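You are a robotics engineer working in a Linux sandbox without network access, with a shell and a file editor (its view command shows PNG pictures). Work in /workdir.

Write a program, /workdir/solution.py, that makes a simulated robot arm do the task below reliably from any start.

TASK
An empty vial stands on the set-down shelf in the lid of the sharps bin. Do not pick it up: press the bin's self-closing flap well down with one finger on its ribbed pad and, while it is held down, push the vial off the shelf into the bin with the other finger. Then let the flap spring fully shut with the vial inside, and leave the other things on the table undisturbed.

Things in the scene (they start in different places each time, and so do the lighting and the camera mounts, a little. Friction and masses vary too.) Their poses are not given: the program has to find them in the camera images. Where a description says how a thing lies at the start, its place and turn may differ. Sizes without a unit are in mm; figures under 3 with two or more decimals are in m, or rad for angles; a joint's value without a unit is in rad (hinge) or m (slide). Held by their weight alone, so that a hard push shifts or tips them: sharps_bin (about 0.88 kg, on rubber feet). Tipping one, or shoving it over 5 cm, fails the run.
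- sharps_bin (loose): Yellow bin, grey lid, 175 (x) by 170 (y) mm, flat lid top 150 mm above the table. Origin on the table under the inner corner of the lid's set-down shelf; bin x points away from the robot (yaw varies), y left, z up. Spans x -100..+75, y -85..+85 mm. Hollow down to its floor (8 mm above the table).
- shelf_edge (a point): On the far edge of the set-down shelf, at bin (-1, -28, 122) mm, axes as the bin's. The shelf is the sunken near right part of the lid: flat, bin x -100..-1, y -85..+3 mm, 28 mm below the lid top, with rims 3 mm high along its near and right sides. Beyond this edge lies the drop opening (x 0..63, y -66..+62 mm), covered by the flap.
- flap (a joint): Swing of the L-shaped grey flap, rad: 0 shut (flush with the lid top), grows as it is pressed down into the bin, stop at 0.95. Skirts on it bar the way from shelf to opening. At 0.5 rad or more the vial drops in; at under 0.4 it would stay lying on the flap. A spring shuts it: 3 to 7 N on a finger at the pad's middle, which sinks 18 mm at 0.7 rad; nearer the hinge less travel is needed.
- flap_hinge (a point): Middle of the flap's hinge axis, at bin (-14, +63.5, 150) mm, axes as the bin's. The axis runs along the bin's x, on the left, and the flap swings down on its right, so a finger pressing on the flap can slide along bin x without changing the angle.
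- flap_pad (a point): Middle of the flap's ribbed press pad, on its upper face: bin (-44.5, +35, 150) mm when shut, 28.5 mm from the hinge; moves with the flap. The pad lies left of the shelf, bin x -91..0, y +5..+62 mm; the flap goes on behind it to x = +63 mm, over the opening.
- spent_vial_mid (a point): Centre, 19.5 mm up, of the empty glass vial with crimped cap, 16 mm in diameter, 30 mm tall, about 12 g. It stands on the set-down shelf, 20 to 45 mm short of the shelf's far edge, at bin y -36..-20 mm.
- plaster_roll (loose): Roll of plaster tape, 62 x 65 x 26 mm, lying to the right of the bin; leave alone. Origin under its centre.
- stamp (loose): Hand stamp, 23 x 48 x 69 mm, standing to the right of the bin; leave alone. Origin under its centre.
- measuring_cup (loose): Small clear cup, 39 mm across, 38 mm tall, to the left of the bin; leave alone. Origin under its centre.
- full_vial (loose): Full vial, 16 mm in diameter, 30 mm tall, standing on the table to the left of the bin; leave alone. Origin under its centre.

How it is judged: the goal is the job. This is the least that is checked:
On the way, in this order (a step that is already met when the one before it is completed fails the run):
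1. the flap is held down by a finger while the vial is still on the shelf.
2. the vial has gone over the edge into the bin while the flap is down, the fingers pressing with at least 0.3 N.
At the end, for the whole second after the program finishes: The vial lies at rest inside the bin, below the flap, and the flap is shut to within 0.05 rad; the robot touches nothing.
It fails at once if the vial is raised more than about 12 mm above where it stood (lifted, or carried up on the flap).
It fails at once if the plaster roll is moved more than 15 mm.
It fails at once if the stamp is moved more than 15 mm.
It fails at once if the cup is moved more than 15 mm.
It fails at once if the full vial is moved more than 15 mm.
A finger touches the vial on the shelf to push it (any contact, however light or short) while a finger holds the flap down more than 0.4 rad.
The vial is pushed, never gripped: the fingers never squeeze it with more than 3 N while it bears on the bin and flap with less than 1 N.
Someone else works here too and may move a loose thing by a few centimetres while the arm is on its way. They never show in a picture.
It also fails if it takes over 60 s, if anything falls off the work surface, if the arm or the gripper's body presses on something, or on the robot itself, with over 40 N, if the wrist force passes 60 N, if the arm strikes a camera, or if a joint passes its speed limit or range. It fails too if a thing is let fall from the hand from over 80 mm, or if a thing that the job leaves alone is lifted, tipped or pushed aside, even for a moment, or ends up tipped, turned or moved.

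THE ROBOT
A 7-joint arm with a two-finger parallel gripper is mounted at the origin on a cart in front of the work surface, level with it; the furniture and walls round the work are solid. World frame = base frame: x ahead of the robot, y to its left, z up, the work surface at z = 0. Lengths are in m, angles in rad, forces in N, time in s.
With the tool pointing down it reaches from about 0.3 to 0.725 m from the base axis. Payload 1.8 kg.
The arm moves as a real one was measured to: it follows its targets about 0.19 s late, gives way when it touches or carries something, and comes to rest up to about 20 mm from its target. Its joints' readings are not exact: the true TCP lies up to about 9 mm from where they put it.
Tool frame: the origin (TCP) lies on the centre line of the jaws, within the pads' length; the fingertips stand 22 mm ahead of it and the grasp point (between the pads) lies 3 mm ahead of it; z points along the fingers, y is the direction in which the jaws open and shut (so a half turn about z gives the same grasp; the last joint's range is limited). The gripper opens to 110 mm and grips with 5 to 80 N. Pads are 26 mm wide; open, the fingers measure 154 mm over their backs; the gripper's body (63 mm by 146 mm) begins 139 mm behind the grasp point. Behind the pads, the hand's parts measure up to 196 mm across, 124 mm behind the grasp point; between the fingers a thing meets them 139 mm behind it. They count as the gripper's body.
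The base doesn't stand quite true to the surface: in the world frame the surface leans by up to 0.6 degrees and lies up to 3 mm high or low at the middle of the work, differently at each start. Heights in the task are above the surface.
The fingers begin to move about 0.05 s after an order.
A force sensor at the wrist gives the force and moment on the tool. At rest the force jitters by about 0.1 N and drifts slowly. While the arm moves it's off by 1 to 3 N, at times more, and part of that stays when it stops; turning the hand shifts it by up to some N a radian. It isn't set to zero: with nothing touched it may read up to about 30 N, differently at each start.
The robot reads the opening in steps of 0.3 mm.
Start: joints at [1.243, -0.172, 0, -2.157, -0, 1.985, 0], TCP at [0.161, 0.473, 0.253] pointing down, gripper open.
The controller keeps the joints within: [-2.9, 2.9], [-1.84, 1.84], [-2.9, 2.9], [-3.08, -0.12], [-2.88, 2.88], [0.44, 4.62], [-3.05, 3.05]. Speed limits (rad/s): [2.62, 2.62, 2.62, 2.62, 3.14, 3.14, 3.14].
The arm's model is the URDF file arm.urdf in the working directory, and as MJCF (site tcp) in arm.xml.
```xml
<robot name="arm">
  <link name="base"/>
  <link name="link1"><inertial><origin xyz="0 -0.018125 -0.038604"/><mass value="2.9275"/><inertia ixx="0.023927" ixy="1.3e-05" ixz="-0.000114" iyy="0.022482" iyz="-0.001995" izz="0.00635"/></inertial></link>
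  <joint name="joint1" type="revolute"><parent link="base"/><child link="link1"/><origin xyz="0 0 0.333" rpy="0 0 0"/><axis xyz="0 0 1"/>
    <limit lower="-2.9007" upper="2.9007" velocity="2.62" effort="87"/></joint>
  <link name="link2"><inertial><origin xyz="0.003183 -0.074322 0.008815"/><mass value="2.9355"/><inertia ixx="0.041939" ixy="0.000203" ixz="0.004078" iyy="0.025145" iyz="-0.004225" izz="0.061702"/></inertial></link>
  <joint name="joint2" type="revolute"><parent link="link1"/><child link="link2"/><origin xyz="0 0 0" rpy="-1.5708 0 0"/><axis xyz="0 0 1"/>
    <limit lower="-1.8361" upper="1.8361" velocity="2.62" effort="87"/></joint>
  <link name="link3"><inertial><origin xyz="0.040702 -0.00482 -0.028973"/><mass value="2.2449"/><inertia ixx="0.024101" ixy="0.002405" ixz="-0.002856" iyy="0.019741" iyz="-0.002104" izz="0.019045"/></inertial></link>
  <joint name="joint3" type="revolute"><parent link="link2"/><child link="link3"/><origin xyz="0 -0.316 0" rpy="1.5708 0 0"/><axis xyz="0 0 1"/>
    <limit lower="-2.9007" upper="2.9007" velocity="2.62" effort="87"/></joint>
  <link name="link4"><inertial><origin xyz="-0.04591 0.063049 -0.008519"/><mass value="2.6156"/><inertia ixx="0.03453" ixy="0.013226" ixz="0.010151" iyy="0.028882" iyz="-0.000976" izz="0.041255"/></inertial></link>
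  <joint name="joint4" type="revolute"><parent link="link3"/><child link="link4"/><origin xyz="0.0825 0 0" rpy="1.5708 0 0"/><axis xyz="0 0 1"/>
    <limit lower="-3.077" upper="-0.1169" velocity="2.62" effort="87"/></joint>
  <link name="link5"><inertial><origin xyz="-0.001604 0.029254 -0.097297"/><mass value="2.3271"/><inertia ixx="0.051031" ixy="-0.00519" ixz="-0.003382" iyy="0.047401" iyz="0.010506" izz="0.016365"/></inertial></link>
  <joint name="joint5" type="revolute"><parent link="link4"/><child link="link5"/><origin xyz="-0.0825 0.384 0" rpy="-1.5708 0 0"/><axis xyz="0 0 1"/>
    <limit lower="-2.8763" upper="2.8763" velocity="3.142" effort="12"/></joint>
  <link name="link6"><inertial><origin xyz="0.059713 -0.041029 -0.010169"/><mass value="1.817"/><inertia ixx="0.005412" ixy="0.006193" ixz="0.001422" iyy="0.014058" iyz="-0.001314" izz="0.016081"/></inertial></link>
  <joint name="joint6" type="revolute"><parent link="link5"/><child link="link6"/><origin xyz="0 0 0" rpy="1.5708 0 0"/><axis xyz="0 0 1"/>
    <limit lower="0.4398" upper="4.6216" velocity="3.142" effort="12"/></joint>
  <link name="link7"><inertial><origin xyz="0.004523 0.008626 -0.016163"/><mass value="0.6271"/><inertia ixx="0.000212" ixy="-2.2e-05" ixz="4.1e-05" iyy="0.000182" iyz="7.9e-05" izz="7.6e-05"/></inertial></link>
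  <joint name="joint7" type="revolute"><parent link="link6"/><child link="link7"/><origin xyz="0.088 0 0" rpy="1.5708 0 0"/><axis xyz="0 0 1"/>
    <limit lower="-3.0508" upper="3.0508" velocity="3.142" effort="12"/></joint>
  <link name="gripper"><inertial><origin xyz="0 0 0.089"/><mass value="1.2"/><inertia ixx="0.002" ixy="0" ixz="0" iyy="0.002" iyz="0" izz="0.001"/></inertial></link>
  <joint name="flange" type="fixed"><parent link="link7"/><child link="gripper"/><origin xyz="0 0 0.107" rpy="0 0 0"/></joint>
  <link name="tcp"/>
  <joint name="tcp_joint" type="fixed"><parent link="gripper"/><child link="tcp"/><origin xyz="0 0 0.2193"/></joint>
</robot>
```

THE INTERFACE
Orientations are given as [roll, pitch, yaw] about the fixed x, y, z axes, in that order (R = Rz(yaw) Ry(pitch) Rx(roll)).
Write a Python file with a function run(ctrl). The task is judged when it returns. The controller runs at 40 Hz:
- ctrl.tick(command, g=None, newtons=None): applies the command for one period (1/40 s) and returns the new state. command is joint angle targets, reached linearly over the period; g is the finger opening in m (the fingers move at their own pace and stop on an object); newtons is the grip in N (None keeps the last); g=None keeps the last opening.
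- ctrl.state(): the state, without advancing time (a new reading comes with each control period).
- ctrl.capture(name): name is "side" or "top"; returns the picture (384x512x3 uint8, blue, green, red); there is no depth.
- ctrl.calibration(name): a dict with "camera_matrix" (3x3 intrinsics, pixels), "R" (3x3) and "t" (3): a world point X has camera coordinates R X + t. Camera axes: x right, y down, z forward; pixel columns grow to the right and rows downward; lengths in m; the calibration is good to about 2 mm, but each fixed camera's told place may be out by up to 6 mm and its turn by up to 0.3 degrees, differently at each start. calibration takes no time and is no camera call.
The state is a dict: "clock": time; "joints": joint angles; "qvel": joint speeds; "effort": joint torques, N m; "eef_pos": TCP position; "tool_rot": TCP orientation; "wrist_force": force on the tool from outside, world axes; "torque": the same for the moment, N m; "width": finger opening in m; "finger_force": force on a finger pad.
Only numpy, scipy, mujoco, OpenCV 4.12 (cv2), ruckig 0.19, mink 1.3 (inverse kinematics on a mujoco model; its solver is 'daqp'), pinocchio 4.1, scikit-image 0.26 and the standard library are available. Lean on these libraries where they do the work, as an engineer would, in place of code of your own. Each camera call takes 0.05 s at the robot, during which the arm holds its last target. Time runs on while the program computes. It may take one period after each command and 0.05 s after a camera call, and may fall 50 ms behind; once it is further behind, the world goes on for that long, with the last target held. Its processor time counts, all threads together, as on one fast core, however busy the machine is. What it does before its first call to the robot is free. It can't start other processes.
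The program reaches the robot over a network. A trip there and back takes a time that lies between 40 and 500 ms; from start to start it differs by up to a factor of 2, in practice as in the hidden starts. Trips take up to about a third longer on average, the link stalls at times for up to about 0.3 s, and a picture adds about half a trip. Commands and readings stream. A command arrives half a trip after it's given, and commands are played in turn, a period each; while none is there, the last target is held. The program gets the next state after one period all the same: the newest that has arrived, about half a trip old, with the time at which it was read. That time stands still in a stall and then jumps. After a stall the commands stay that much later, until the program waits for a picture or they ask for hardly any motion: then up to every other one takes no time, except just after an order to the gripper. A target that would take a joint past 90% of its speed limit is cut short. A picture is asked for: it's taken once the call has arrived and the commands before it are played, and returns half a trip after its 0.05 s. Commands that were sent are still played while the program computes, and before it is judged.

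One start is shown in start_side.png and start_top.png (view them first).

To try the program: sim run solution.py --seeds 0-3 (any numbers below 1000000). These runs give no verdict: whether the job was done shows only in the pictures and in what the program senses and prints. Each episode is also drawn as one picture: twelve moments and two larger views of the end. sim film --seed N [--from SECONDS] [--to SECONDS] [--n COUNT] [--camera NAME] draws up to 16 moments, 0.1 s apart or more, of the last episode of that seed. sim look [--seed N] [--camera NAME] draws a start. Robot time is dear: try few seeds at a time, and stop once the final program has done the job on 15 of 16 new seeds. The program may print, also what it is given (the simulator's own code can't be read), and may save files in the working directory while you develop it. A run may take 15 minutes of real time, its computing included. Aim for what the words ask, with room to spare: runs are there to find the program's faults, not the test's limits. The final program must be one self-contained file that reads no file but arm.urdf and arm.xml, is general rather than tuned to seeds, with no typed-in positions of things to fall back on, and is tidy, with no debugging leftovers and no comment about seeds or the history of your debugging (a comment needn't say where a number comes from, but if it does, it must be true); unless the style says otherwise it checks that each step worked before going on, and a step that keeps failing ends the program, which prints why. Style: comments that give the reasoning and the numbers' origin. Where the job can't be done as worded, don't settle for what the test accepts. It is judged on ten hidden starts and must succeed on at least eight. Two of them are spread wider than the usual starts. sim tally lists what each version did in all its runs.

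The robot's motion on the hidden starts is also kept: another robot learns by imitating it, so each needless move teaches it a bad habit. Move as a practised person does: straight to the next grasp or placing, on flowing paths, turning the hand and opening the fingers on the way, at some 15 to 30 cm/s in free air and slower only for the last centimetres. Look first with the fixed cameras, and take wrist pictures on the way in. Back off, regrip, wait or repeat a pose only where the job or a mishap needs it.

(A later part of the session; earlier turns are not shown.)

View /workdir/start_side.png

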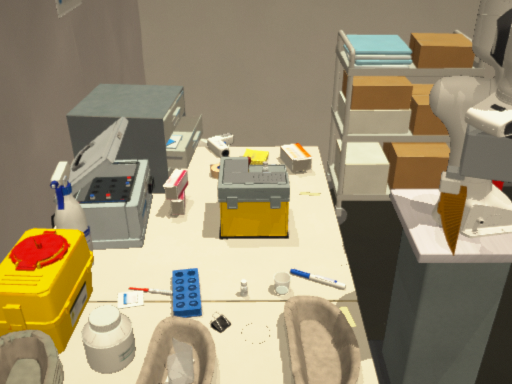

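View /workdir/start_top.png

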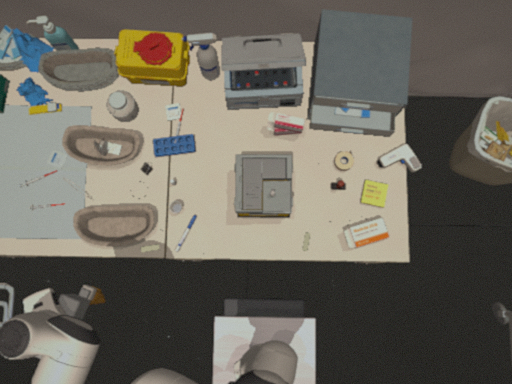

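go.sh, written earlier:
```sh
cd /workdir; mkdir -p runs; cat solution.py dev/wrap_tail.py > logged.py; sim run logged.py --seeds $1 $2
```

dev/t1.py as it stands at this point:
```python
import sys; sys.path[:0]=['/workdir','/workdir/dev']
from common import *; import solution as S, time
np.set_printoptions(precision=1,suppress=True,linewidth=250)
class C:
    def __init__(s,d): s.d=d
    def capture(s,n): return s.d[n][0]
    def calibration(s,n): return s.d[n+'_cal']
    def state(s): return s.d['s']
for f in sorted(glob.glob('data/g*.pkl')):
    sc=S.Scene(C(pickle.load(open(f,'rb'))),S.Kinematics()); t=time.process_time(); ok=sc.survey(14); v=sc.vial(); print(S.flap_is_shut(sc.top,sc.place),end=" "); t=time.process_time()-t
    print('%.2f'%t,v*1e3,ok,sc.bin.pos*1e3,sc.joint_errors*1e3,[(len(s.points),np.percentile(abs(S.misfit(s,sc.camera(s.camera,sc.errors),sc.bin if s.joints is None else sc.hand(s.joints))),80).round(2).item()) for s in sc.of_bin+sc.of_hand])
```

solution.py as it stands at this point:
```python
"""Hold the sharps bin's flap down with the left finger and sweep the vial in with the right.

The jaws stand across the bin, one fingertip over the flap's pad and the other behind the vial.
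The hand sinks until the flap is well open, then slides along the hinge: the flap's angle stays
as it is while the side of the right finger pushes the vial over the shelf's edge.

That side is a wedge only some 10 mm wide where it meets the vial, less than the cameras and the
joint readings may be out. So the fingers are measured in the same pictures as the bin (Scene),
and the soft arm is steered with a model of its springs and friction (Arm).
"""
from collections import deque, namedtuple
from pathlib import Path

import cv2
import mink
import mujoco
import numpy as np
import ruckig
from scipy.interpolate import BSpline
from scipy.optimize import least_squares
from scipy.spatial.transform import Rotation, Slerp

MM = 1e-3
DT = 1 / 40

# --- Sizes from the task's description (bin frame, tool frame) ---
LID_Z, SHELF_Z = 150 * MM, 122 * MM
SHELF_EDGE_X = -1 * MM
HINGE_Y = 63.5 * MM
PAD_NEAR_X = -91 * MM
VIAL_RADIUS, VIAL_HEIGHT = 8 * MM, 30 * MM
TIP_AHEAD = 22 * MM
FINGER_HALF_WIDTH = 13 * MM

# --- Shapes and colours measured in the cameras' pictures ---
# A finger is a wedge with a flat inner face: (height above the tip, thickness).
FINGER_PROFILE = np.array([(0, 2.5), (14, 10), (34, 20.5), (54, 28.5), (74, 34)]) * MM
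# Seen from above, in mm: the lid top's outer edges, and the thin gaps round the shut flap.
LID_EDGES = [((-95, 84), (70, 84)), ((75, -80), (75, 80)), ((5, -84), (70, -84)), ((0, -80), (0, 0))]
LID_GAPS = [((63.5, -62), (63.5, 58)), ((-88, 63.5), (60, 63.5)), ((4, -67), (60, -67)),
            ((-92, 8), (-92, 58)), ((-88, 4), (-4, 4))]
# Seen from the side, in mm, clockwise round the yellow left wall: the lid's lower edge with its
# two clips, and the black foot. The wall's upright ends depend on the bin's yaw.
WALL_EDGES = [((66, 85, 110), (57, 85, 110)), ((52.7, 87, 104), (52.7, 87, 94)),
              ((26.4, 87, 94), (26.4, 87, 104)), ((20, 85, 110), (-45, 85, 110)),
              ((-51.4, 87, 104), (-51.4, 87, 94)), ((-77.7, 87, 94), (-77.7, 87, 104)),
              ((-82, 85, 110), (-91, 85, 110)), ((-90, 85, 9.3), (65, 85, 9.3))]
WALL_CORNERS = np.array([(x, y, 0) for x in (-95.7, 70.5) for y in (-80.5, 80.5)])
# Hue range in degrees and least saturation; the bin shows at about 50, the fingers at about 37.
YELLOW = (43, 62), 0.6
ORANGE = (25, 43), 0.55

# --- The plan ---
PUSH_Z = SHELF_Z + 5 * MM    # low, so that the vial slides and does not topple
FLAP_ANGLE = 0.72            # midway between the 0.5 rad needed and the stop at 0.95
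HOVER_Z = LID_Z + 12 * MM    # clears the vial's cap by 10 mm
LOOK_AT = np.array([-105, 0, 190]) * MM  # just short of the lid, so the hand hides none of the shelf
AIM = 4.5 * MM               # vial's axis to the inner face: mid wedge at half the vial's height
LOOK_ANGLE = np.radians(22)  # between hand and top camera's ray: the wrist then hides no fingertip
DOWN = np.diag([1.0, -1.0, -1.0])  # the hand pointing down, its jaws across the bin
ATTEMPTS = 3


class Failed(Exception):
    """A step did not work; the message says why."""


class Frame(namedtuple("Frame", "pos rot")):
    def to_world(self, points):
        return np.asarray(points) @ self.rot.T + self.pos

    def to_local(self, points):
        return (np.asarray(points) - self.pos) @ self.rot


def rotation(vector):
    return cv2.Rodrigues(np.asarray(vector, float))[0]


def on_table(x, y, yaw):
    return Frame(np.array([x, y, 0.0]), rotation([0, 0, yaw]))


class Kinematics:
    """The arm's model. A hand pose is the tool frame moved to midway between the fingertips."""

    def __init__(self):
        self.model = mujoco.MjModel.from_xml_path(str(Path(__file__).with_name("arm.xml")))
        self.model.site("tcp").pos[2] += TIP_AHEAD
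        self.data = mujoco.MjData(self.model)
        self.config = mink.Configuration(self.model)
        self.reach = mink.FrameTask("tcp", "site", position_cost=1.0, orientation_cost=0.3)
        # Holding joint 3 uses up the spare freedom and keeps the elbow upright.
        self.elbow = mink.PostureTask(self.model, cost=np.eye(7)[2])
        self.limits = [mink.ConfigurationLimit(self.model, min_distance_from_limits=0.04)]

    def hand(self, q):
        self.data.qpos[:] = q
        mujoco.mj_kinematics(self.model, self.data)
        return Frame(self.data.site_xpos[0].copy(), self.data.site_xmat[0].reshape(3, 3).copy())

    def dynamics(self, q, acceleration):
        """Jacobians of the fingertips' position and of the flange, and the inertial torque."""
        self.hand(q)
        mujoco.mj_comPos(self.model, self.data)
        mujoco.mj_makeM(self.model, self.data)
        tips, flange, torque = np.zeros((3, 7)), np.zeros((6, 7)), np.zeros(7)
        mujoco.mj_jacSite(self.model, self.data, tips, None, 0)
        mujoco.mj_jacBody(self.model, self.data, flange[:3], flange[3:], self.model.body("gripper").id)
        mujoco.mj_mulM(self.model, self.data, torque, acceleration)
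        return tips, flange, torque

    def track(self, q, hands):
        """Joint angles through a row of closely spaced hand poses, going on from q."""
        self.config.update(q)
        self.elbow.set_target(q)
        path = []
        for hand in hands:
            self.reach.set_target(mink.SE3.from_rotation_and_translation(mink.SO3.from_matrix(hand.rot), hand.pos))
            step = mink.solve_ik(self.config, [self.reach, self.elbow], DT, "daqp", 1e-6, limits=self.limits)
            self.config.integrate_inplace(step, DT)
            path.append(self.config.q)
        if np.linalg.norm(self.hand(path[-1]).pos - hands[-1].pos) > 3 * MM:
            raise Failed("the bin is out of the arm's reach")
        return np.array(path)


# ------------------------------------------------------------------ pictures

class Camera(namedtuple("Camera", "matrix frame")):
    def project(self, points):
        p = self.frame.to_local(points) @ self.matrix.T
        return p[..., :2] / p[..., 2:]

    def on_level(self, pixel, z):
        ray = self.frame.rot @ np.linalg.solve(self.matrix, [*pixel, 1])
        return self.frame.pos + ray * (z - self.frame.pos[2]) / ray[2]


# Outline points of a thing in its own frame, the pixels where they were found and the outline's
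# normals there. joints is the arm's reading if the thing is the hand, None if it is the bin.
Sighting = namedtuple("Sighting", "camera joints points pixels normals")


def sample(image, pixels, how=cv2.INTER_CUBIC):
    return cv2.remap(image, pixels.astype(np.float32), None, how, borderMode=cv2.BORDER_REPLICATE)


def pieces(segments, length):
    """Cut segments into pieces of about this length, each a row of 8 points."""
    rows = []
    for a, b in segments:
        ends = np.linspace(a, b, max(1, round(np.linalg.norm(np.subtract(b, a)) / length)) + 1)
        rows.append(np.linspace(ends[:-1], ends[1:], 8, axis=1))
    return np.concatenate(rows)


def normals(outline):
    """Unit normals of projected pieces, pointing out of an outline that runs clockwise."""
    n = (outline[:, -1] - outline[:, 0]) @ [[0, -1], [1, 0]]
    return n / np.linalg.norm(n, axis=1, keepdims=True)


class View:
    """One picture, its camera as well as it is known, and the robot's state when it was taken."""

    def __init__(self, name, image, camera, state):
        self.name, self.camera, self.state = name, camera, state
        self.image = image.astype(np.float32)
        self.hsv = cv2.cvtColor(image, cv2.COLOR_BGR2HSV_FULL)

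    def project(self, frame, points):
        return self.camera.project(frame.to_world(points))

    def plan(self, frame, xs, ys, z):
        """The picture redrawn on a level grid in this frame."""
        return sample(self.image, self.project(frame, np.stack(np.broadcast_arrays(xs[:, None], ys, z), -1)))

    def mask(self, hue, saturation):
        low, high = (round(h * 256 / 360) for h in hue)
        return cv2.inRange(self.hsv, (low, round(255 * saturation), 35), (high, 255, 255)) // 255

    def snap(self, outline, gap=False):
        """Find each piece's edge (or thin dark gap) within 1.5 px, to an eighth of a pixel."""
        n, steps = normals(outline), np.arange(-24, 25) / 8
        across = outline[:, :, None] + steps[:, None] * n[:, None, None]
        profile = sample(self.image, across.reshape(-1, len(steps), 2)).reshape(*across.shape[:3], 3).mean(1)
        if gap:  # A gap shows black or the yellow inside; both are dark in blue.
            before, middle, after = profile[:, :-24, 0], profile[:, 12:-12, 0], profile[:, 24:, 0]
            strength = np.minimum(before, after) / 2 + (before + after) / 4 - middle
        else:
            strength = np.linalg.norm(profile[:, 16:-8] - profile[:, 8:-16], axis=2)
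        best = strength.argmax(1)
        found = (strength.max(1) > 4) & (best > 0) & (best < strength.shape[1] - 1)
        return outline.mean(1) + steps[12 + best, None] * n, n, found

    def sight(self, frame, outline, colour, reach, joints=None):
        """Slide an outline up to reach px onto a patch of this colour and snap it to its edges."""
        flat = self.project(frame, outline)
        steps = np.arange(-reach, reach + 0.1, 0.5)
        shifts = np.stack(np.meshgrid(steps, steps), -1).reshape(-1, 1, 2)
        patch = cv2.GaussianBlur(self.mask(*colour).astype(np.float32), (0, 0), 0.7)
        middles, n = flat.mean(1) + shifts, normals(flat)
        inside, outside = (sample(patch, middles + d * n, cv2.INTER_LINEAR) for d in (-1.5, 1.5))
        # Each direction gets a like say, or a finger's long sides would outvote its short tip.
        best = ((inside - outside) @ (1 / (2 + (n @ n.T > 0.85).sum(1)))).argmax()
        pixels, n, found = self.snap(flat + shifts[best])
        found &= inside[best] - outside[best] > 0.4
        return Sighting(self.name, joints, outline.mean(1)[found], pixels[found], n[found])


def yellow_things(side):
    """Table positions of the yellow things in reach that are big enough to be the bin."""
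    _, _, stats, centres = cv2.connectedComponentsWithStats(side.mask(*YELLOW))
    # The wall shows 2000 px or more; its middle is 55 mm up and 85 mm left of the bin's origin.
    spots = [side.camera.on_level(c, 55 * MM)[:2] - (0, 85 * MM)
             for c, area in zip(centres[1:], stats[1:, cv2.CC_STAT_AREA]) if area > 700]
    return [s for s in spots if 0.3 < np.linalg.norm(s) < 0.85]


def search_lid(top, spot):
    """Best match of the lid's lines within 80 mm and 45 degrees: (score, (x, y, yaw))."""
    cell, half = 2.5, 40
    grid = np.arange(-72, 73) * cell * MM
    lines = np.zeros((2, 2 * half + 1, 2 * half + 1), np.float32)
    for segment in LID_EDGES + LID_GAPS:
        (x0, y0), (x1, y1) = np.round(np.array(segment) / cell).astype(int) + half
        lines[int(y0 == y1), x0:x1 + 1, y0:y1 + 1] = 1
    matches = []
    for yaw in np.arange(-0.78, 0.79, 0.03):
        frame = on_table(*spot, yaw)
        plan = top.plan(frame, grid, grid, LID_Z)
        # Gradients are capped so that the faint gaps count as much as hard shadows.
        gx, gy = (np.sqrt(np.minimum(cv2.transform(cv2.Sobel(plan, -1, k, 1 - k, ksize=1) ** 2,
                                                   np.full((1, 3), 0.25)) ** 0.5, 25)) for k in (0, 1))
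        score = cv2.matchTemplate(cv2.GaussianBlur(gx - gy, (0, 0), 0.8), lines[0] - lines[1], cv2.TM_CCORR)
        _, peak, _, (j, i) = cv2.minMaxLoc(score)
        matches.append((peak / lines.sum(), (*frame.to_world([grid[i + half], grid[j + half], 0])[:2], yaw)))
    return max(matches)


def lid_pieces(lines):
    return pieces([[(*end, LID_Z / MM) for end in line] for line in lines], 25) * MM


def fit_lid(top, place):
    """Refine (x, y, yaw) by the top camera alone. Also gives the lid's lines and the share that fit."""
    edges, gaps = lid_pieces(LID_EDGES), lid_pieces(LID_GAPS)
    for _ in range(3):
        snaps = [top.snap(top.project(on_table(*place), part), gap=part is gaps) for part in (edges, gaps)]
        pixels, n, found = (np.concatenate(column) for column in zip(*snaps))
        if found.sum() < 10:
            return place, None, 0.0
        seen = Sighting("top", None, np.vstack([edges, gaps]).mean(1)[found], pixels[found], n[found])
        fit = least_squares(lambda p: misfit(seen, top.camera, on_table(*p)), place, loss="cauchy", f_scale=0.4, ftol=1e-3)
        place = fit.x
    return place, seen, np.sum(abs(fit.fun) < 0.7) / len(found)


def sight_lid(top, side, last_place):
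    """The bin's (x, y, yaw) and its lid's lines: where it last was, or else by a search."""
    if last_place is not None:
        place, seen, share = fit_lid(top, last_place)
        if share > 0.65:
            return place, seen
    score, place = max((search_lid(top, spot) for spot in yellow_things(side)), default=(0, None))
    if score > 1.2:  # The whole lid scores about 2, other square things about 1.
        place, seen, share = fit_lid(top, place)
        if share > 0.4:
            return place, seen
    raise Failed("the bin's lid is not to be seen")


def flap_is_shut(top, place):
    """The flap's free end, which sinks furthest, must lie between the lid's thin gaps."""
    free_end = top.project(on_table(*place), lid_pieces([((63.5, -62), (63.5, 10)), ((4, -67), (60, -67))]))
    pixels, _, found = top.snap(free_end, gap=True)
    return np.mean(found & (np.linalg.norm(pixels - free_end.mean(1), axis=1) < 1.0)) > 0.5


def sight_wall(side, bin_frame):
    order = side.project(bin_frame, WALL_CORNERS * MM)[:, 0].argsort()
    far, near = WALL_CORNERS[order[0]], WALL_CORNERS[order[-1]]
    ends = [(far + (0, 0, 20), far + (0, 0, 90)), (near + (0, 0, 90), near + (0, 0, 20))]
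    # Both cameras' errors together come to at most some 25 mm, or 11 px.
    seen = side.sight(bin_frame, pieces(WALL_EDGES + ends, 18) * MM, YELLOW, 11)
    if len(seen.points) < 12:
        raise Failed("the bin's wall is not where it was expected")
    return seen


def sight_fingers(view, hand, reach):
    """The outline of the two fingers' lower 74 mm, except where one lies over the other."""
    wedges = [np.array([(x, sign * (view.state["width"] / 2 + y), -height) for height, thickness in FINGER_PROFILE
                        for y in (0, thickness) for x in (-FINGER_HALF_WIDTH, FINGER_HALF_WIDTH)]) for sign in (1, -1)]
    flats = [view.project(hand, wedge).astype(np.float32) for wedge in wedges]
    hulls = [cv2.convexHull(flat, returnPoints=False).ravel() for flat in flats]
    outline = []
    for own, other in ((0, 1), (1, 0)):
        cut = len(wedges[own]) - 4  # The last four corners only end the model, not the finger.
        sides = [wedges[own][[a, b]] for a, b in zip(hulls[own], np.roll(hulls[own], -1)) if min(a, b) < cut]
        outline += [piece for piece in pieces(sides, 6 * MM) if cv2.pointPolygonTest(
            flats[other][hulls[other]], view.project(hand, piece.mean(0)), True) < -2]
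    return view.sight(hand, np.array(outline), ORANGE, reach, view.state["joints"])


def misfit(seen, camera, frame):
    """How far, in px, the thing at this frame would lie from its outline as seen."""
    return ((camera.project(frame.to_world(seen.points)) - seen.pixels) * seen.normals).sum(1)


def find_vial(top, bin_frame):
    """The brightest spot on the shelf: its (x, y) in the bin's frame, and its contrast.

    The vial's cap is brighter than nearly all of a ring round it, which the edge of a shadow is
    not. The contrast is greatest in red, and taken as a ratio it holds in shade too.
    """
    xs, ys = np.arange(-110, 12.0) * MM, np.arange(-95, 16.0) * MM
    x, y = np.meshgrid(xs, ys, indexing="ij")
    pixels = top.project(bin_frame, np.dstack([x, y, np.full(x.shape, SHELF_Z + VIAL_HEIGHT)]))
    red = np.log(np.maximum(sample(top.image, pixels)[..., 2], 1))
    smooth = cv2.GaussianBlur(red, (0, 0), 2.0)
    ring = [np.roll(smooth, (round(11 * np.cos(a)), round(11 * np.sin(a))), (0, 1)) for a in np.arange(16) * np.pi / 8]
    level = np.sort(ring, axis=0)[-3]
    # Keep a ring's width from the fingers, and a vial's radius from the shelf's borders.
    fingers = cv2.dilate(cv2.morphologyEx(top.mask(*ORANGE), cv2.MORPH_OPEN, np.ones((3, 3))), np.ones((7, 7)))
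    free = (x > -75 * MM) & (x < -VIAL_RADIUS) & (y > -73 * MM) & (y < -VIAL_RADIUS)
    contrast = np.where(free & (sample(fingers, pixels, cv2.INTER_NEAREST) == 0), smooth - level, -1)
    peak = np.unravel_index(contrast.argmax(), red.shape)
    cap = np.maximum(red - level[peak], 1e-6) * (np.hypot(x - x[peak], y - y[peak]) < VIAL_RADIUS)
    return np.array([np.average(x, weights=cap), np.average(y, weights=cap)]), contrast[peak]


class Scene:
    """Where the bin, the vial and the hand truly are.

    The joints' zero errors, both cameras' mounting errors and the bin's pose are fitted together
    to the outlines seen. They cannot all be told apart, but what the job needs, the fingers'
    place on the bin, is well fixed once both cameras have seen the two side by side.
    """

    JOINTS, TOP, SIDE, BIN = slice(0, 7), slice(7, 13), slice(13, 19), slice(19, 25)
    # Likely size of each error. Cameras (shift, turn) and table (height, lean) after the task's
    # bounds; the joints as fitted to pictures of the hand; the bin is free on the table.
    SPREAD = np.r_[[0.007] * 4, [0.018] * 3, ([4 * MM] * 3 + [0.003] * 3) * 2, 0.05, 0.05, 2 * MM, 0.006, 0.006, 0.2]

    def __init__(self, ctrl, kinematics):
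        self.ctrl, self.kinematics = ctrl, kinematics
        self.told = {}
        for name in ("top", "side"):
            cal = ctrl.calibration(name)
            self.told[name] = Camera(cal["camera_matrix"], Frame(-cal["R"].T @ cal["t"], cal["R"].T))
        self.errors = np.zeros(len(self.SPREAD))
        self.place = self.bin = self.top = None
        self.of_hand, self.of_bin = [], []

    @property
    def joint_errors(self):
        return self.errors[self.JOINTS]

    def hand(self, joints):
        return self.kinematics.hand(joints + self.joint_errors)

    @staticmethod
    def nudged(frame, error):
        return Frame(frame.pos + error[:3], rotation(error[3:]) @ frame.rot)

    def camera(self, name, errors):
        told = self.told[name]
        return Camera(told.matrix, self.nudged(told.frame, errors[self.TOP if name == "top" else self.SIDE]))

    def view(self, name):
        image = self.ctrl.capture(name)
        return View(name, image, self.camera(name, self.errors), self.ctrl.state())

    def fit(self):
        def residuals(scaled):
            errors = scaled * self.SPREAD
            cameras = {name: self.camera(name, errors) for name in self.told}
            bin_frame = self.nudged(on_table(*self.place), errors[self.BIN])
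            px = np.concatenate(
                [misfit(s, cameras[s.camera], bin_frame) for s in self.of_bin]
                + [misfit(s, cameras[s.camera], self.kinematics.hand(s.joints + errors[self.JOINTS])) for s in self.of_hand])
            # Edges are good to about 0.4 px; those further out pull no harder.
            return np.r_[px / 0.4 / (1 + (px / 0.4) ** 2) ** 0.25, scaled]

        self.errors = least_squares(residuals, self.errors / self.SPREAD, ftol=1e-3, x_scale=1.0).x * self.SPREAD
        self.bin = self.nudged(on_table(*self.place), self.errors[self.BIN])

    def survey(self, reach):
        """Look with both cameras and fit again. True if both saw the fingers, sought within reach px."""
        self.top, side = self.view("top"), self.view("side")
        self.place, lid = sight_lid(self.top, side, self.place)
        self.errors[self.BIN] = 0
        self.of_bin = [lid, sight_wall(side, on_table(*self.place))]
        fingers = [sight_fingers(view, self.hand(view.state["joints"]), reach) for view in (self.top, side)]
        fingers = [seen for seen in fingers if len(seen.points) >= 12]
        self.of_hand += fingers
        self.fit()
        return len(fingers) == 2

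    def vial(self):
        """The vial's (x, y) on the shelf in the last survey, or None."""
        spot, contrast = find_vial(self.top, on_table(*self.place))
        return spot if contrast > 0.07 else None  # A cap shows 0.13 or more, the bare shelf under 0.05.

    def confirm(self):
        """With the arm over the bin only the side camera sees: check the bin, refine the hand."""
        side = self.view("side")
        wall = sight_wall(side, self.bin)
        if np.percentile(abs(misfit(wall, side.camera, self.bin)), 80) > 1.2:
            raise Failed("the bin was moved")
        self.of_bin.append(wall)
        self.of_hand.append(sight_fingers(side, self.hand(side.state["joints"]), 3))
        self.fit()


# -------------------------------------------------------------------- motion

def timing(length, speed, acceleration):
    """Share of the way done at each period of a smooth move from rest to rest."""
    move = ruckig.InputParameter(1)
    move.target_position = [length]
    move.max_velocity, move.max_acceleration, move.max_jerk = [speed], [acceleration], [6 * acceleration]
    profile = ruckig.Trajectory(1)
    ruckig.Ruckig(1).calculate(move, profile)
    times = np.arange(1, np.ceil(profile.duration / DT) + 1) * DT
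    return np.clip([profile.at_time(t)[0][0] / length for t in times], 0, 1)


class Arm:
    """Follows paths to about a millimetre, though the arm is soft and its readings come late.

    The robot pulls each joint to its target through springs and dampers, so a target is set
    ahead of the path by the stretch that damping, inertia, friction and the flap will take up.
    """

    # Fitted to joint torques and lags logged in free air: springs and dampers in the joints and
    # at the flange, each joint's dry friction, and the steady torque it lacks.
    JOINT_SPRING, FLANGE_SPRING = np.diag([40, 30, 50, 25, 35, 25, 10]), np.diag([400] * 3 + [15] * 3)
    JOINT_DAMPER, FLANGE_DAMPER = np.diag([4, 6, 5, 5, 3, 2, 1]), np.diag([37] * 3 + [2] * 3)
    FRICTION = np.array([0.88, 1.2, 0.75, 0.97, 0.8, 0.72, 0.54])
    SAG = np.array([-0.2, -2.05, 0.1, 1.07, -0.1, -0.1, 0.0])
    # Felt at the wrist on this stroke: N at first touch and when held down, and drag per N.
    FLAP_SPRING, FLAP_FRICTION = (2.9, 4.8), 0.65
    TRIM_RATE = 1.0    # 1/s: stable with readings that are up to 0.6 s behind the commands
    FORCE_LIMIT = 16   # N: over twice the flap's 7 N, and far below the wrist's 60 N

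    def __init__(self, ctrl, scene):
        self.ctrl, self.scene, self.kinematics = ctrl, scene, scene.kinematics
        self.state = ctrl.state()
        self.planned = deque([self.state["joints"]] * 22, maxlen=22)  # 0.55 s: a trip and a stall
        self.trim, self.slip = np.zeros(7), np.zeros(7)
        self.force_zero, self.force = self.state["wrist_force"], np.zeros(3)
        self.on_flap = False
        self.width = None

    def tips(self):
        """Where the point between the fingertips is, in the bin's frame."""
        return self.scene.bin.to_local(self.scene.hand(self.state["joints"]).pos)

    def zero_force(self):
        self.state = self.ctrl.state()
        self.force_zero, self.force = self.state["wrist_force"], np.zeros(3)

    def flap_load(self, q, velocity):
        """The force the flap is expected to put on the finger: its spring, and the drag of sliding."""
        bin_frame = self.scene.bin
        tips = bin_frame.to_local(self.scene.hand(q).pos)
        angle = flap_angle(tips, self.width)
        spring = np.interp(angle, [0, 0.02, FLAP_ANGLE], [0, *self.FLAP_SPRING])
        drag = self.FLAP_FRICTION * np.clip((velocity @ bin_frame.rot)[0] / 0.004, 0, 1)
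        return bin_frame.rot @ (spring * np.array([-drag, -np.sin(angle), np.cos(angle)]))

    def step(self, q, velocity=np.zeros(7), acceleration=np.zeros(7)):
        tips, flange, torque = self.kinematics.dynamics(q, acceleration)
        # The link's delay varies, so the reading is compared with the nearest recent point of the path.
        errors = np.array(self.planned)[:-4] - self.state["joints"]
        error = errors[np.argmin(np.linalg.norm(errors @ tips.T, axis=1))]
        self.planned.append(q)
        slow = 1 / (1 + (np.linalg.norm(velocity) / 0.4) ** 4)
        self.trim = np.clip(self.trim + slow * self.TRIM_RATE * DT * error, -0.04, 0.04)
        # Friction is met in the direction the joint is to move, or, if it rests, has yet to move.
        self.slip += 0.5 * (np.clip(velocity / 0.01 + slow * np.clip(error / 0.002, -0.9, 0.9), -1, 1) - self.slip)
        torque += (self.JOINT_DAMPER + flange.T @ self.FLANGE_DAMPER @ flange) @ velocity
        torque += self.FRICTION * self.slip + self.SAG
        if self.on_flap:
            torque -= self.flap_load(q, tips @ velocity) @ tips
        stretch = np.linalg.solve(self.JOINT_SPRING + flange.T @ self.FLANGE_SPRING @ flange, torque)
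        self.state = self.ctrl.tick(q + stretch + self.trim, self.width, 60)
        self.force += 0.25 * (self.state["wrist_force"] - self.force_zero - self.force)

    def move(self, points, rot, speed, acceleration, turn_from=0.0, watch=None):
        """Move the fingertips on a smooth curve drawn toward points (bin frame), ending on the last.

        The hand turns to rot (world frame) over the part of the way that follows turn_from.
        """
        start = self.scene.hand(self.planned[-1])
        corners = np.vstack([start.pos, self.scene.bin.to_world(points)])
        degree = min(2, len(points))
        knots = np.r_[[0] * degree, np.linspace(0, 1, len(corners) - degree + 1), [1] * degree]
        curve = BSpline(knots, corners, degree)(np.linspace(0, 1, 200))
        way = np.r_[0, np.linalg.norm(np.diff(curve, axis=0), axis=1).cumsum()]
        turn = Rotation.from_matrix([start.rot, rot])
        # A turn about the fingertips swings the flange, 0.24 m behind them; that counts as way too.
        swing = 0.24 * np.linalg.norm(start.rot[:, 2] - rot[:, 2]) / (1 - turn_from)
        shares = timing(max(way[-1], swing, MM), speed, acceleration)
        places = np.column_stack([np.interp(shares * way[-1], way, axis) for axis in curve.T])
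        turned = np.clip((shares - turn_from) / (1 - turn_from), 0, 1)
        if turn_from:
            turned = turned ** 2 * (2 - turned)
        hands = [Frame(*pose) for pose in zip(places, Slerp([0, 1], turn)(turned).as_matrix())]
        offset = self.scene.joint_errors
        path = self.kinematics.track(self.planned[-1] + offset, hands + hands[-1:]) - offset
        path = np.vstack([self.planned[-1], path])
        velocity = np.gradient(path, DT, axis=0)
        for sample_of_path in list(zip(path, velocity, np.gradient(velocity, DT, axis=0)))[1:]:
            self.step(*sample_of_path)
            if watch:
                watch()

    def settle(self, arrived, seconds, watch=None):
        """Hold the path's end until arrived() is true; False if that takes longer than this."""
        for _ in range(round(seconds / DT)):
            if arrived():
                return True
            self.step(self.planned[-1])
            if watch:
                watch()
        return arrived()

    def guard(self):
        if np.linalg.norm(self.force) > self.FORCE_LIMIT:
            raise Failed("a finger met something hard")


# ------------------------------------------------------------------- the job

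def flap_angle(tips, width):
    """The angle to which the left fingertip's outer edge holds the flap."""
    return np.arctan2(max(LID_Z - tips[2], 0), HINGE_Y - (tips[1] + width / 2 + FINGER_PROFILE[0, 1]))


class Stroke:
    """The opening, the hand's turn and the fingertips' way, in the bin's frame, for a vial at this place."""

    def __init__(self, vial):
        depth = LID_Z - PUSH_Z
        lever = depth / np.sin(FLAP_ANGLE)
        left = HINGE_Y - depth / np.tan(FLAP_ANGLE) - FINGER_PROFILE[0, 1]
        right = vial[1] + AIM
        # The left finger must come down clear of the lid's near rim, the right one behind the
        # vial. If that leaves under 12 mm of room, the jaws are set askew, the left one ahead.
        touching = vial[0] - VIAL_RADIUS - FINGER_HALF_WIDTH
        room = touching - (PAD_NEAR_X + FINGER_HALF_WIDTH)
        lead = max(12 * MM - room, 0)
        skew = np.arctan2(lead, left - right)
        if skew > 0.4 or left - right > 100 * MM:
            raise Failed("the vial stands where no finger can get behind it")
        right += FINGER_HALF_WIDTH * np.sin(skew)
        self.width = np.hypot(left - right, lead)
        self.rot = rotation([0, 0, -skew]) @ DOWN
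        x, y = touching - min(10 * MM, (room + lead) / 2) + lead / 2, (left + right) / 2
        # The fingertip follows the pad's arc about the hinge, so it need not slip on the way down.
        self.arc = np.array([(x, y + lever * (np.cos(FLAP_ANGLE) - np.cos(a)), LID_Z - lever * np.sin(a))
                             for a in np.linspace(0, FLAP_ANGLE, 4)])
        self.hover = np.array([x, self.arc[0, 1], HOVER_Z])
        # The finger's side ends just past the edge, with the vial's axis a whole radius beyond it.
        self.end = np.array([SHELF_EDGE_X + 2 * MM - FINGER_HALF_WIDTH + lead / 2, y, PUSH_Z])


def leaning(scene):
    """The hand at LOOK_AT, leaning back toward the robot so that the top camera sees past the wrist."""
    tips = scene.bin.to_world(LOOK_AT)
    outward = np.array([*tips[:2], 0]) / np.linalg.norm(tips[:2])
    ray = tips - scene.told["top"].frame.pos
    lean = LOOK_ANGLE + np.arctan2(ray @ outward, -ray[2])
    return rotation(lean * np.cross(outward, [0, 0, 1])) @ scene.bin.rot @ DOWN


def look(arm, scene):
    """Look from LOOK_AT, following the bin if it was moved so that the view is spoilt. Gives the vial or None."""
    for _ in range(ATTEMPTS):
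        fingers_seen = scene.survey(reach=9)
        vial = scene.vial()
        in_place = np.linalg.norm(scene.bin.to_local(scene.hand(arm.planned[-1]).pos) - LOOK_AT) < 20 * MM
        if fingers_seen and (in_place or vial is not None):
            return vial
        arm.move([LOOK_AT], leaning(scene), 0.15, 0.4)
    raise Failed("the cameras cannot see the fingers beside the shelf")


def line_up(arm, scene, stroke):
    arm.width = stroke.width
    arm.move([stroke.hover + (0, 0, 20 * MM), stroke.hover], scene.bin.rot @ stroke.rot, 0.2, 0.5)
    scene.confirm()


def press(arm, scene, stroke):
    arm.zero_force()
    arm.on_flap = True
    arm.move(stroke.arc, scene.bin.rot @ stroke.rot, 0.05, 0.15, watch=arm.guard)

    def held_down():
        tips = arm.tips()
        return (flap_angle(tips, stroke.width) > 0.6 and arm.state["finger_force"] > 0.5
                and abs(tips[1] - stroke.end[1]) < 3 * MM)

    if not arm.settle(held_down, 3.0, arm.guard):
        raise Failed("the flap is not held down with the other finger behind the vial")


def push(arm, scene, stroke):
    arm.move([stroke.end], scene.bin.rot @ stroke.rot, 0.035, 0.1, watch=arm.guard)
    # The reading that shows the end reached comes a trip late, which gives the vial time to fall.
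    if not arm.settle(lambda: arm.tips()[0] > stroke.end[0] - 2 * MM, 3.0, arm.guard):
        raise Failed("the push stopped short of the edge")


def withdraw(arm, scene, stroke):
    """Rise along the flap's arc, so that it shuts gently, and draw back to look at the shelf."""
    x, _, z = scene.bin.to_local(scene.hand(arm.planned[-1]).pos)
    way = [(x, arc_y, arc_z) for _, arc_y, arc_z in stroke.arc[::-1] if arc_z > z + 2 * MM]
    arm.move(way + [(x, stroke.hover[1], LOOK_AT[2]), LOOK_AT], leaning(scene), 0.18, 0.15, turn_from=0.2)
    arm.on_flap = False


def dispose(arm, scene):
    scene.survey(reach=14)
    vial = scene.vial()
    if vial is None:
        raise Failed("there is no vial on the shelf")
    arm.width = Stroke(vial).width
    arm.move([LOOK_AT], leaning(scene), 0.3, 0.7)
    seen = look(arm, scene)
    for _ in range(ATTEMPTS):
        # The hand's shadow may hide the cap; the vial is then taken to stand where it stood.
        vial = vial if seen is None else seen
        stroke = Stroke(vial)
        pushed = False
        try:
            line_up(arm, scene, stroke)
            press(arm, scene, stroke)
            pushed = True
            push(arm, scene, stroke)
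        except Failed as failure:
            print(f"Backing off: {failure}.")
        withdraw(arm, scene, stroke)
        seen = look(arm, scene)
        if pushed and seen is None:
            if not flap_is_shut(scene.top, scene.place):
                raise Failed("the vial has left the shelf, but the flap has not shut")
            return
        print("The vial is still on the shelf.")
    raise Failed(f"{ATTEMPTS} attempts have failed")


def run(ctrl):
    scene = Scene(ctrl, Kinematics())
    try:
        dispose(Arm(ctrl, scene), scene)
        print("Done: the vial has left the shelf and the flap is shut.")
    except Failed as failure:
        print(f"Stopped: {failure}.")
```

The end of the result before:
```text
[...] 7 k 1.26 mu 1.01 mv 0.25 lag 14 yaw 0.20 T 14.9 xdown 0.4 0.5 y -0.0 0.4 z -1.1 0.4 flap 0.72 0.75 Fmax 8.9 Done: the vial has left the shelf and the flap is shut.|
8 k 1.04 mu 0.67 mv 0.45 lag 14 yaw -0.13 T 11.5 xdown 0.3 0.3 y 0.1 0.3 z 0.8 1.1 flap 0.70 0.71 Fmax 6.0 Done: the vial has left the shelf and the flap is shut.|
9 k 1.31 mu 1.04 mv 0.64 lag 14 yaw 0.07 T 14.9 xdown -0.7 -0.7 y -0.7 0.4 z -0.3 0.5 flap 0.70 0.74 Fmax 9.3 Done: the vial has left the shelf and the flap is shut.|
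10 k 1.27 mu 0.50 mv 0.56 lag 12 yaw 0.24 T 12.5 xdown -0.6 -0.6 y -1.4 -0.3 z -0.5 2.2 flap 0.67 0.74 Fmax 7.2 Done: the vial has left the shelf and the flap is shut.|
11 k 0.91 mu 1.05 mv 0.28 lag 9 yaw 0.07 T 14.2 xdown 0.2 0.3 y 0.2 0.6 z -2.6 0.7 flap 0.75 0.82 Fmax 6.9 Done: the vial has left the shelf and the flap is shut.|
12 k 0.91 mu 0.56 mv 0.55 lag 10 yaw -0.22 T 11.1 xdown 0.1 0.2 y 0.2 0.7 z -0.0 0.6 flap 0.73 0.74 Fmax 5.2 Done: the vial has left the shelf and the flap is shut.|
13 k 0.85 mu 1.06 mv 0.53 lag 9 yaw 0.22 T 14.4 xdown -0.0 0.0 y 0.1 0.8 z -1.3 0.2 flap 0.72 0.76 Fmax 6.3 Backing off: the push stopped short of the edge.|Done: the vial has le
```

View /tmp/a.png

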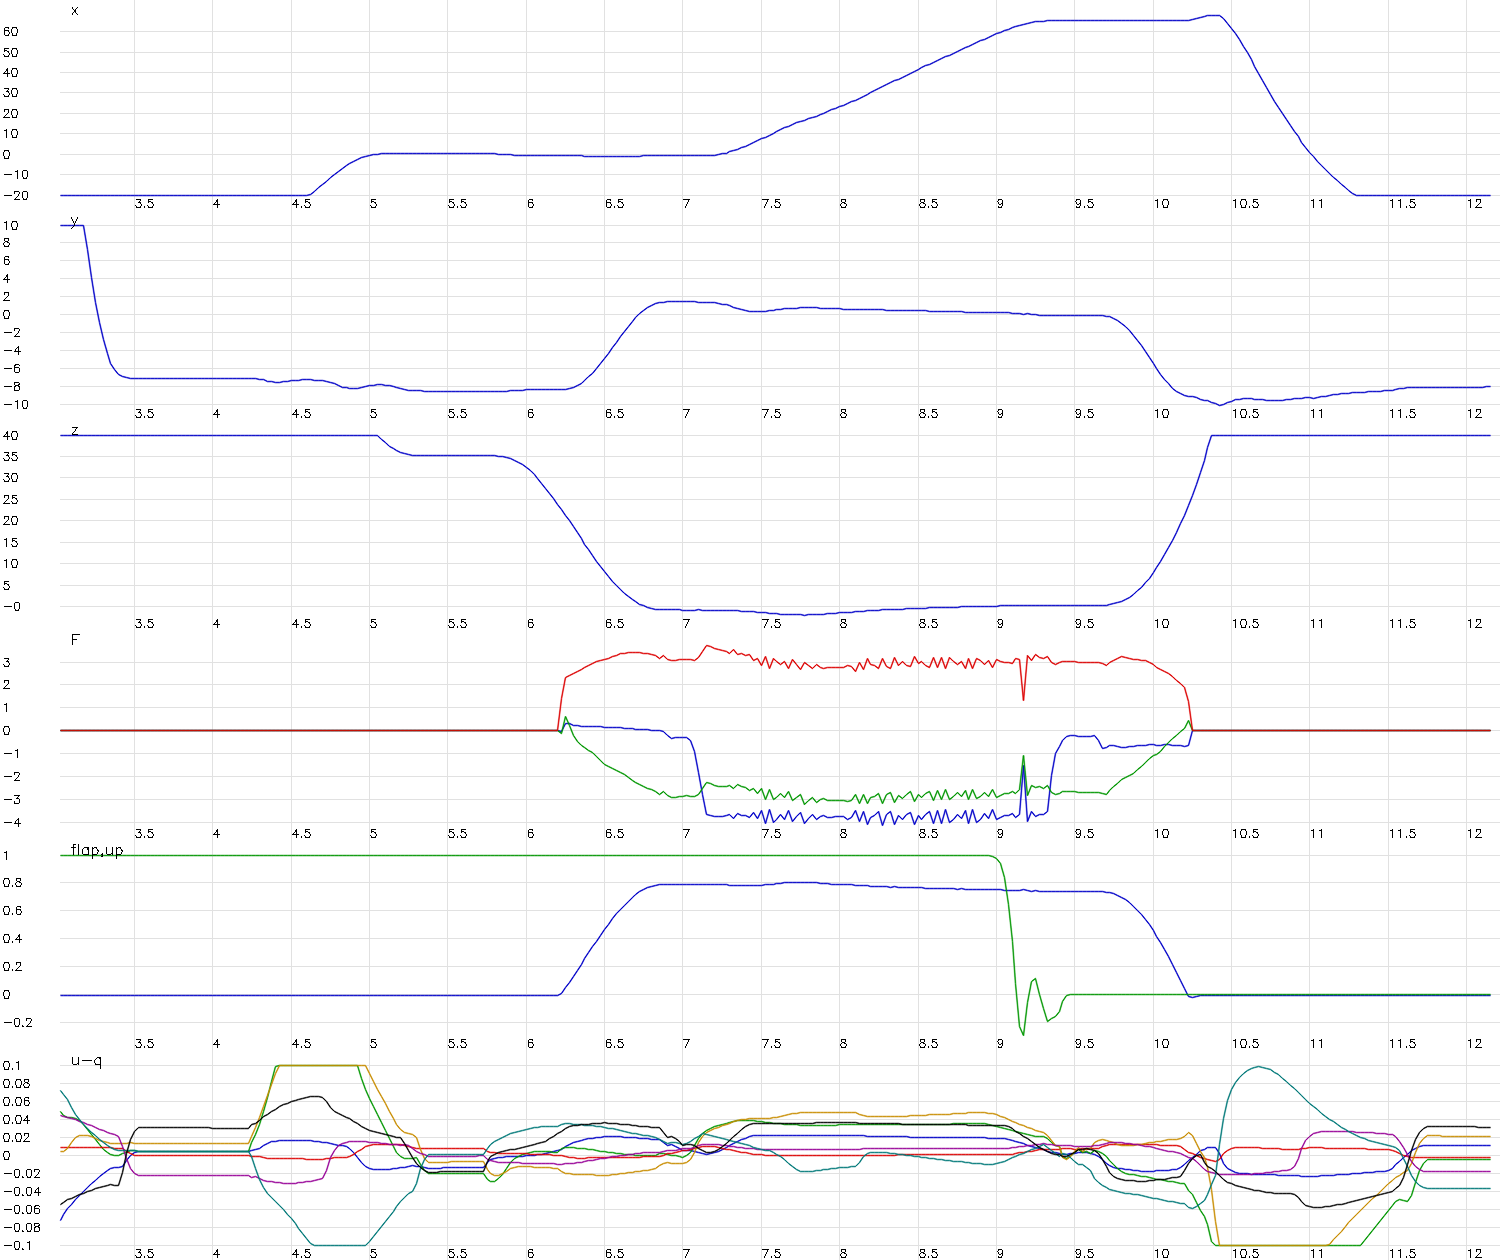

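```bash
cd /workdir; cat > dev/ed.py <<'E'
class Ed:
    def __init__(s,f='/workdir/solution.py'): s.f=f; s.s=open(f).read()
    def rep(s,a,b):
        assert s.s.count(a)==1,(s.s.count(a),a)
        s.s=s.s.replace(a,b)
    def between(s,a,b,new):
        i=s.s.index(a); j=s.s.index(b,i) if b else len(s.s)
        s.s=s.s[:i]+new+s.s[j:]
    def save(s): open(s.f,'w').write(s.s)
E
cd dev; python - <<'E'
from ed import Ed
e=Ed()
e.rep("def flap_load(self, q, velocity):","def flap_load(self, q):")
e.between("        drag = self.FLAP_FRICTION","    def step","""        # Friction differs from run to run: where more drag is felt than expected, up to 6 N, that counts.
        drag = np.clip(-(self.force @ bin_frame.rot)[0], self.FLAP_FRICTION * spring, 6) if self.sliding else 0
        return bin_frame.rot @ [-drag, -spring * np.sin(angle), spring * np.cos(angle)]

""")
e.rep("self.flap_load(q, tips @ velocity)","self.flap_load(q)")
e.rep("        self.on_flap = False\n        self.width","        self.on_flap = self.sliding = False\n        self.width")
e.rep("def push(arm, scene, stroke):\n","def push(arm, scene, stroke):\n    arm.sliding = True\n")
e.rep("    x, _, z = scene.bin","    arm.sliding = False\n    x, _, z = scene.bin")
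e.between("    def plan(","    def mask",'''    def plan(self, frame, half, cell, z):
        """The picture redrawn on a level grid about this frame's origin: rows along x, columns along y."""
        corners = np.float32([(0, 0), (0, 2), (2, 2), (2, 0)]) * half
        pixels = self.project(frame, [((row - half) * cell, (column - half) * cell, z) for column, row in corners])
        warp = cv2.getPerspectiveTransform(np.float32(pixels), corners)
        return cv2.warpPerspective(self.image, warp, (2 * half + 1, 2 * half + 1))

''')
e.between("def search_lid","def lid_pieces",'''def search_lid(top, spot):
    """Best match of the lid's lines within 70 mm and 45 degrees: (score, (x, y, yaw))."""
    cell, half, reach = 2.5 * MM, 40, 28
    lines = np.zeros((2, 2 * half + 1, 2 * half + 1), np.float32)
    for segment in LID_EDGES + LID_GAPS:
        (x0, y0), (x1, y1) = np.round(np.array(segment) * MM / cell).astype(int) + half
        lines[int(y0 == y1), x0:x1 + 1, y0:y1 + 1] = 1
    matches = []
    for yaw in np.arange(-0.8, 0.81, 0.05):
        frame = on_table(*spot, yaw)
        plan = top.plan(frame, half + reach, cell, LID_Z)
        slopes = (cv2.Sobel(plan, -1, k, 1 - k, ksize=1, scale=0.5) for k in (0, 1))
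        # Slopes are capped and rooted so that the faint gaps count nearly as much as hard shadows.
        along_x, along_y = (np.sqrt(np.minimum(np.sqrt(cv2.transform(s * s, np.ones((1, 3)))), 25)) for s in slopes)
        score = cv2.matchTemplate(cv2.GaussianBlur(along_x - along_y, (0, 0), 0.8), lines[0] - lines[1], cv2.TM_CCORR)
        _, peak, _, (column, row) = cv2.minMaxLoc(score)
        x, y, _ = frame.to_world([(row - reach) * cell, (column - reach) * cell, 0])
        matches.append((peak / lines.sum(), (x, y, yaw)))
    return max(matches)


''')
e.save()
E
cd ..; sed -i 's/print(S.flap_is_shut/print(round(S.search_lid(sc.top,sc.place[:2]+.02)[0],2),round(S.fit_lid(sc.top,sc.place)[2],2),S.flap_is_shut/' dev/t1.py; python dev/t1.py; python dev/surrogate.py 14 2; bash dev/go.sh 1-4
```

```text
1.95 0.97 True 0.51 [-35.5 -29.8] True [591.3  39.6  -0.3] [ 1.5 -0.4  1.3 -0.5 10.7 -3.4  2.8] [(36, 0.29), (27, 0.1), (24, 0.42), (27, 0.21)]
2.32 0.84 True 0.48 [-41.6 -30.6] True [476.7   2.1   0.9] [ 1.7 -1.5  1.7 -0.9  6.6 -9.   5.5] [(37, 0.5), (18, 0.28), (28, 0.44), (26, 0.27)]
2.38 0.95 True 0.49 [-22.3 -20.5] True [627.8  21.3  -0.2] [ 0.1  0.1 -0.2 -0.2 10.1 -3.  -3.5] [(37, 0.52), (27, 0.12), (27, 0.34), (26, 0.19)]
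2.25 0.84 True 0.52 [-29.1 -23.6] True [559.6  29.1  -0.3] [-1.3  1.3 -1.4 -0.2  3.1  3.7  1.6] [(37, 0.42), (27, 0.1), (27, 0.42), (26, 0.3)]
2.2 0.97 True 0.47 [-41.2 -29.5] True [589.4  -2.9  -0.5] [ 1.6 -2.6  1.5  1.4  4.3 -4.  -2.9] [(37, 0.24), (23, 0.18), (27, 0.57), (26, 0.22)]
2.3 0.92 True 0.46 [-28.2 -27.8] True [615.6 126.8  -0.8] [-0.3 -0.9 -0.6 -0.4 11.9 -6.1  4.3] [(36, 0.47), (27, 0.23), (23, 0.38), (26, 0.22)]
2.22 0.76 True 0.55 [-19.1 -26. ] True [571.4   8.9   1. ] [ 3.3  2.9  3.4 -3.2  4.  -9.  -0.6] [(35, 0.6), (22, 0.14), (28, 0.22), (27, 0.2)]
2.28 0.78 True 0.51 [-35.4 -20.7] True [595.8  83.8   1.3] [ 0.8  1.1  0.8 -2.4  7.3  0.2  3.9] [(35, 0.52), (26, 0.13), (26, 0.48), (26, 0.17)]
2.07 0.92 True 0.50 [-22.2 -30.7] True [540.9 124.1   0.5] [  1.3  -2.7   1.2  -0.4   7.2 -15.    0.3] [(37, 0.53), (23, 0.17), (26, 0.31), (25, 0.24)]
2.04 0.84 True 0.53 [-26.  -22.1] True [515.9 -48.8  -1. ] [-1.2 -0.9 -1.5  2.2  6.5 -1.4 -6.6] [(32, 0.23), (24, 0.26), (26, 0.63), (27, 0.19)]
0 k 1.21 mu 1.04 mv 0.52 lag 6 yaw -0.33 T 11.1 xdown -0.1 -0.1 y -1.3 -0.2 z 0.4 2.2 flap 0.69 0.75 Fmax 9.1 Done: the vial has left the shelf and the flap is shut.|
1 k 1.05 mu 0.70 mv 0.62 lag 10 yaw -0.26 T 10.6 xdown -0.1 -0.0 y 0.3 0.5 z 0.3 0.8 flap 0.71 0.72 Fmax 6.3 Done: the vial has left the shelf and the flap is shut.|
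2 k 0.88 mu 0.91 mv 0.33 lag 12 yaw 0.23 T 12.1 xdown -0.9 -0.9 y 0.3 0.7 z -1.6 0.1 flap 0.75 0.80 Fmax 6.0 Done: the vial has left the shelf and the flap is shut.|
3 k 0.93 mu 0.70 mv 0.47 lag 15 yaw 0.22 T 12.2 xdown -0.3 -0.2 y 0.5 0.9 z -0.7 0.2 flap 0.72 0.75 Fmax 5.6 Done: the vial has left the shelf and the flap is shut.|
4 k 0.94 mu 0.66 mv 0.61 lag 8 yaw 0.34 T 11.7 xdown -0.1 -0.0 y -0.3 0.1 z -0.5 0.4 flap 0.74 0.76 Fmax 5.7 Done: the vial has left the shelf and the flap is shut.|
5 k 0.87 mu 0.67 mv 0.43 lag 9 yaw 0.01 T 11.3 xdown -1.0 -0.9 y 0.3 0.8 z -0.1 0.2 flap 0.73 0.73 Fmax 5.6 Done: the vial has left the shelf and the flap is shut.|
6 k 1.01 mu 0.84 mv 0.55 lag 13 yaw -0.09 T 12.0 xdown -0.2 -0.1 y 0.1 0.6 z -0.9 0.8 flap 0.71 0.75 Fmax 6.5 Done: the vial has left the shelf and the flap is shut.|
7 k 1.26 mu 1.01 mv 0.25 lag 14 yaw 0.20 T 12.3 xdown 0.4 0.5 y -0.0 0.8 z -0.4 1.6 flap 0.70 0.73 Fmax 9.0 Done: the vial has left the shelf and the flap is shut.|
8 k 1.04 mu 0.67 mv 0.45 lag 14 yaw -0.13 T 11.5 xdown 0.3 0.3 y 0.1 0.3 z 0.8 1.0 flap 0.70 0.71 Fmax 6.0 Done: the vial has left the shelf and the flap is shut.|
9 k 1.31 mu 1.04 mv 0.64 lag 14 yaw 0.07 T 12.2 xdown -0.7 -0.7 y -0.4 0.2 z 0.5 2.6 flap 0.65 0.72 Fmax 9.4 Done: the vial has left the shelf and the flap is shut.|
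10 k 1.27 mu 0.50 mv 0.56 lag 12 yaw 0.24 T 12.5 xdown -0.6 -0.6 y -1.4 -0.3 z -0.5 2.2 flap 0.66 0.74 Fmax 7.2 Done: the vial has left the shelf and the flap is shut.|
11 k 0.91 mu 1.05 mv 0.28 lag 9 yaw 0.07 T 11.4 xdown 0.2 0.3 y 0.2 0.5 z -1.9 1.1 flap 0.74 0.80 Fmax 7.0 Done: the vial has left the shelf and the flap is shut.|
12 k 0.91 mu 0.56 mv 0.55 lag 10 yaw -0.22 T 11.1 xdown 0.1 0.2 y 0.2 0.7 z -0.0 0.6 flap 0.73 0.74 Fmax 5.2 Done: the vial has left the shelf and the flap is shut.|
13 k 0.85 mu 1.06 mv 0.53 lag 9 yaw 0.22 T 12.4 xdown -0.0 0.0 y 0.1 0.8 z -1.1 0.2 flap 0.71 0.76 Fmax 6.3 Done: the vial has left the shelf and the flap is shut.|
seed 1: stopped at 12.54 s: the program stopped with an error, or used up its computing time (12.54 s, 0.44 s of it while the program computed)
  peaks (forces smoothed over 0.04 s; joint_speed as a share of its limit): {'wrist_N': 5.77, 'joint_speed': 0.49}
  printed:
    Traceback (most recent call last):
      File "/workdir/logged.py", line 697, in run
        L.pop('arm'); fn='/workdir/runs/%d_%d.pkl'%(time.time()%1e6,os.getpid()); pickle.dump(L,open(fn,'wb')); print(fn)
                                                                                  ~~~~~~~~~~~^^^^^^^^^^^^^^^^^
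    AttributeError: Can't get local object 'run.<locals>.W'
    Done: the vial has left the shelf and the flap is shut.
seed 2: stopped at 11.16 s: the program stopped with an error, or used up its computing time (11.16 s, 0.24 s of it while the program computed)
  peaks (forces smoothed over 0.04 s; joint_speed as a share of its limit): {'wrist_N': 5.98, 'joint_speed': 0.45}
  printed:
    Traceback (most recent call last):
      File "/workdir/logged.py", line 697, in run
        L.pop('arm'); fn='/workdir/runs/%d_%d.pkl'%(time.time()%1e6,os.getpid()); pickle.dump(L,open(fn,'wb')); print(fn)
                                                                                  ~~~~~~~~~~~^^^^^^^^^^^^^^^^^
    AttributeError: Can't get local object 'run.<locals>.W'
    Done: the vial has left the shelf and the flap is shut.
seed 3: stopped at 0.49 s: the program stopped with an error, or used up its computing time (0.49 s)
  peaks (forces smoothed over 0.04 s; joint_speed as a share of its limit): {'wrist_N': 0.05, 'joint_speed': 0.0}
  printed:
    Traceback (most recent call last):
      File "/workdir/logged.py", line 697, in run
        L.pop('arm'); fn='/workdir/runs/%d_%d.pkl'%(time.time()%1e6,os.getpid()); pickle.dump(L,open(fn,'wb')); print(fn)
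                                                                                  ~~~~~~~~~~~^^^^^^^^^^^^^^^^^
    AttributeError: Can't get local object 'run.<locals>.W'
    Stopped: the bin is out of the arm's reach.
seed 4: stopped at 11.21 s: the program stopped with an error, or used up its computing time (11.21 s, 0.24 s of it while the program computed)
  peaks (forces smoothed over 0.04 s; joint_speed as a share of its limit): {'wrist_N': 5.59, 'joint_speed': 0.5}
  printed:
    Traceback (most recent call last):
      File "/workdir/logged.py", line 697, in run
        L.pop('arm'); fn='/workdir/runs/%d_%d.pkl'%(time.time()%1e6,os.getpid()); pickle.dump(L,open(fn,'wb')); print(fn)
                                                                                  ~~~~~~~~~~~^^^^^^^^^^^^^^^^^
    AttributeError: Can't get local object 'run.<locals>.W'
    Done: the vial has left the shelf and the flap is shut.
seed 1 drawn, picture: /workdir/pics/film_16_1.png
seed 2 drawn, picture: /workdir/pics/film_16_2.png
seed 4 drawn, picture: /workdir/pics/film_16_4.png
4 run
```

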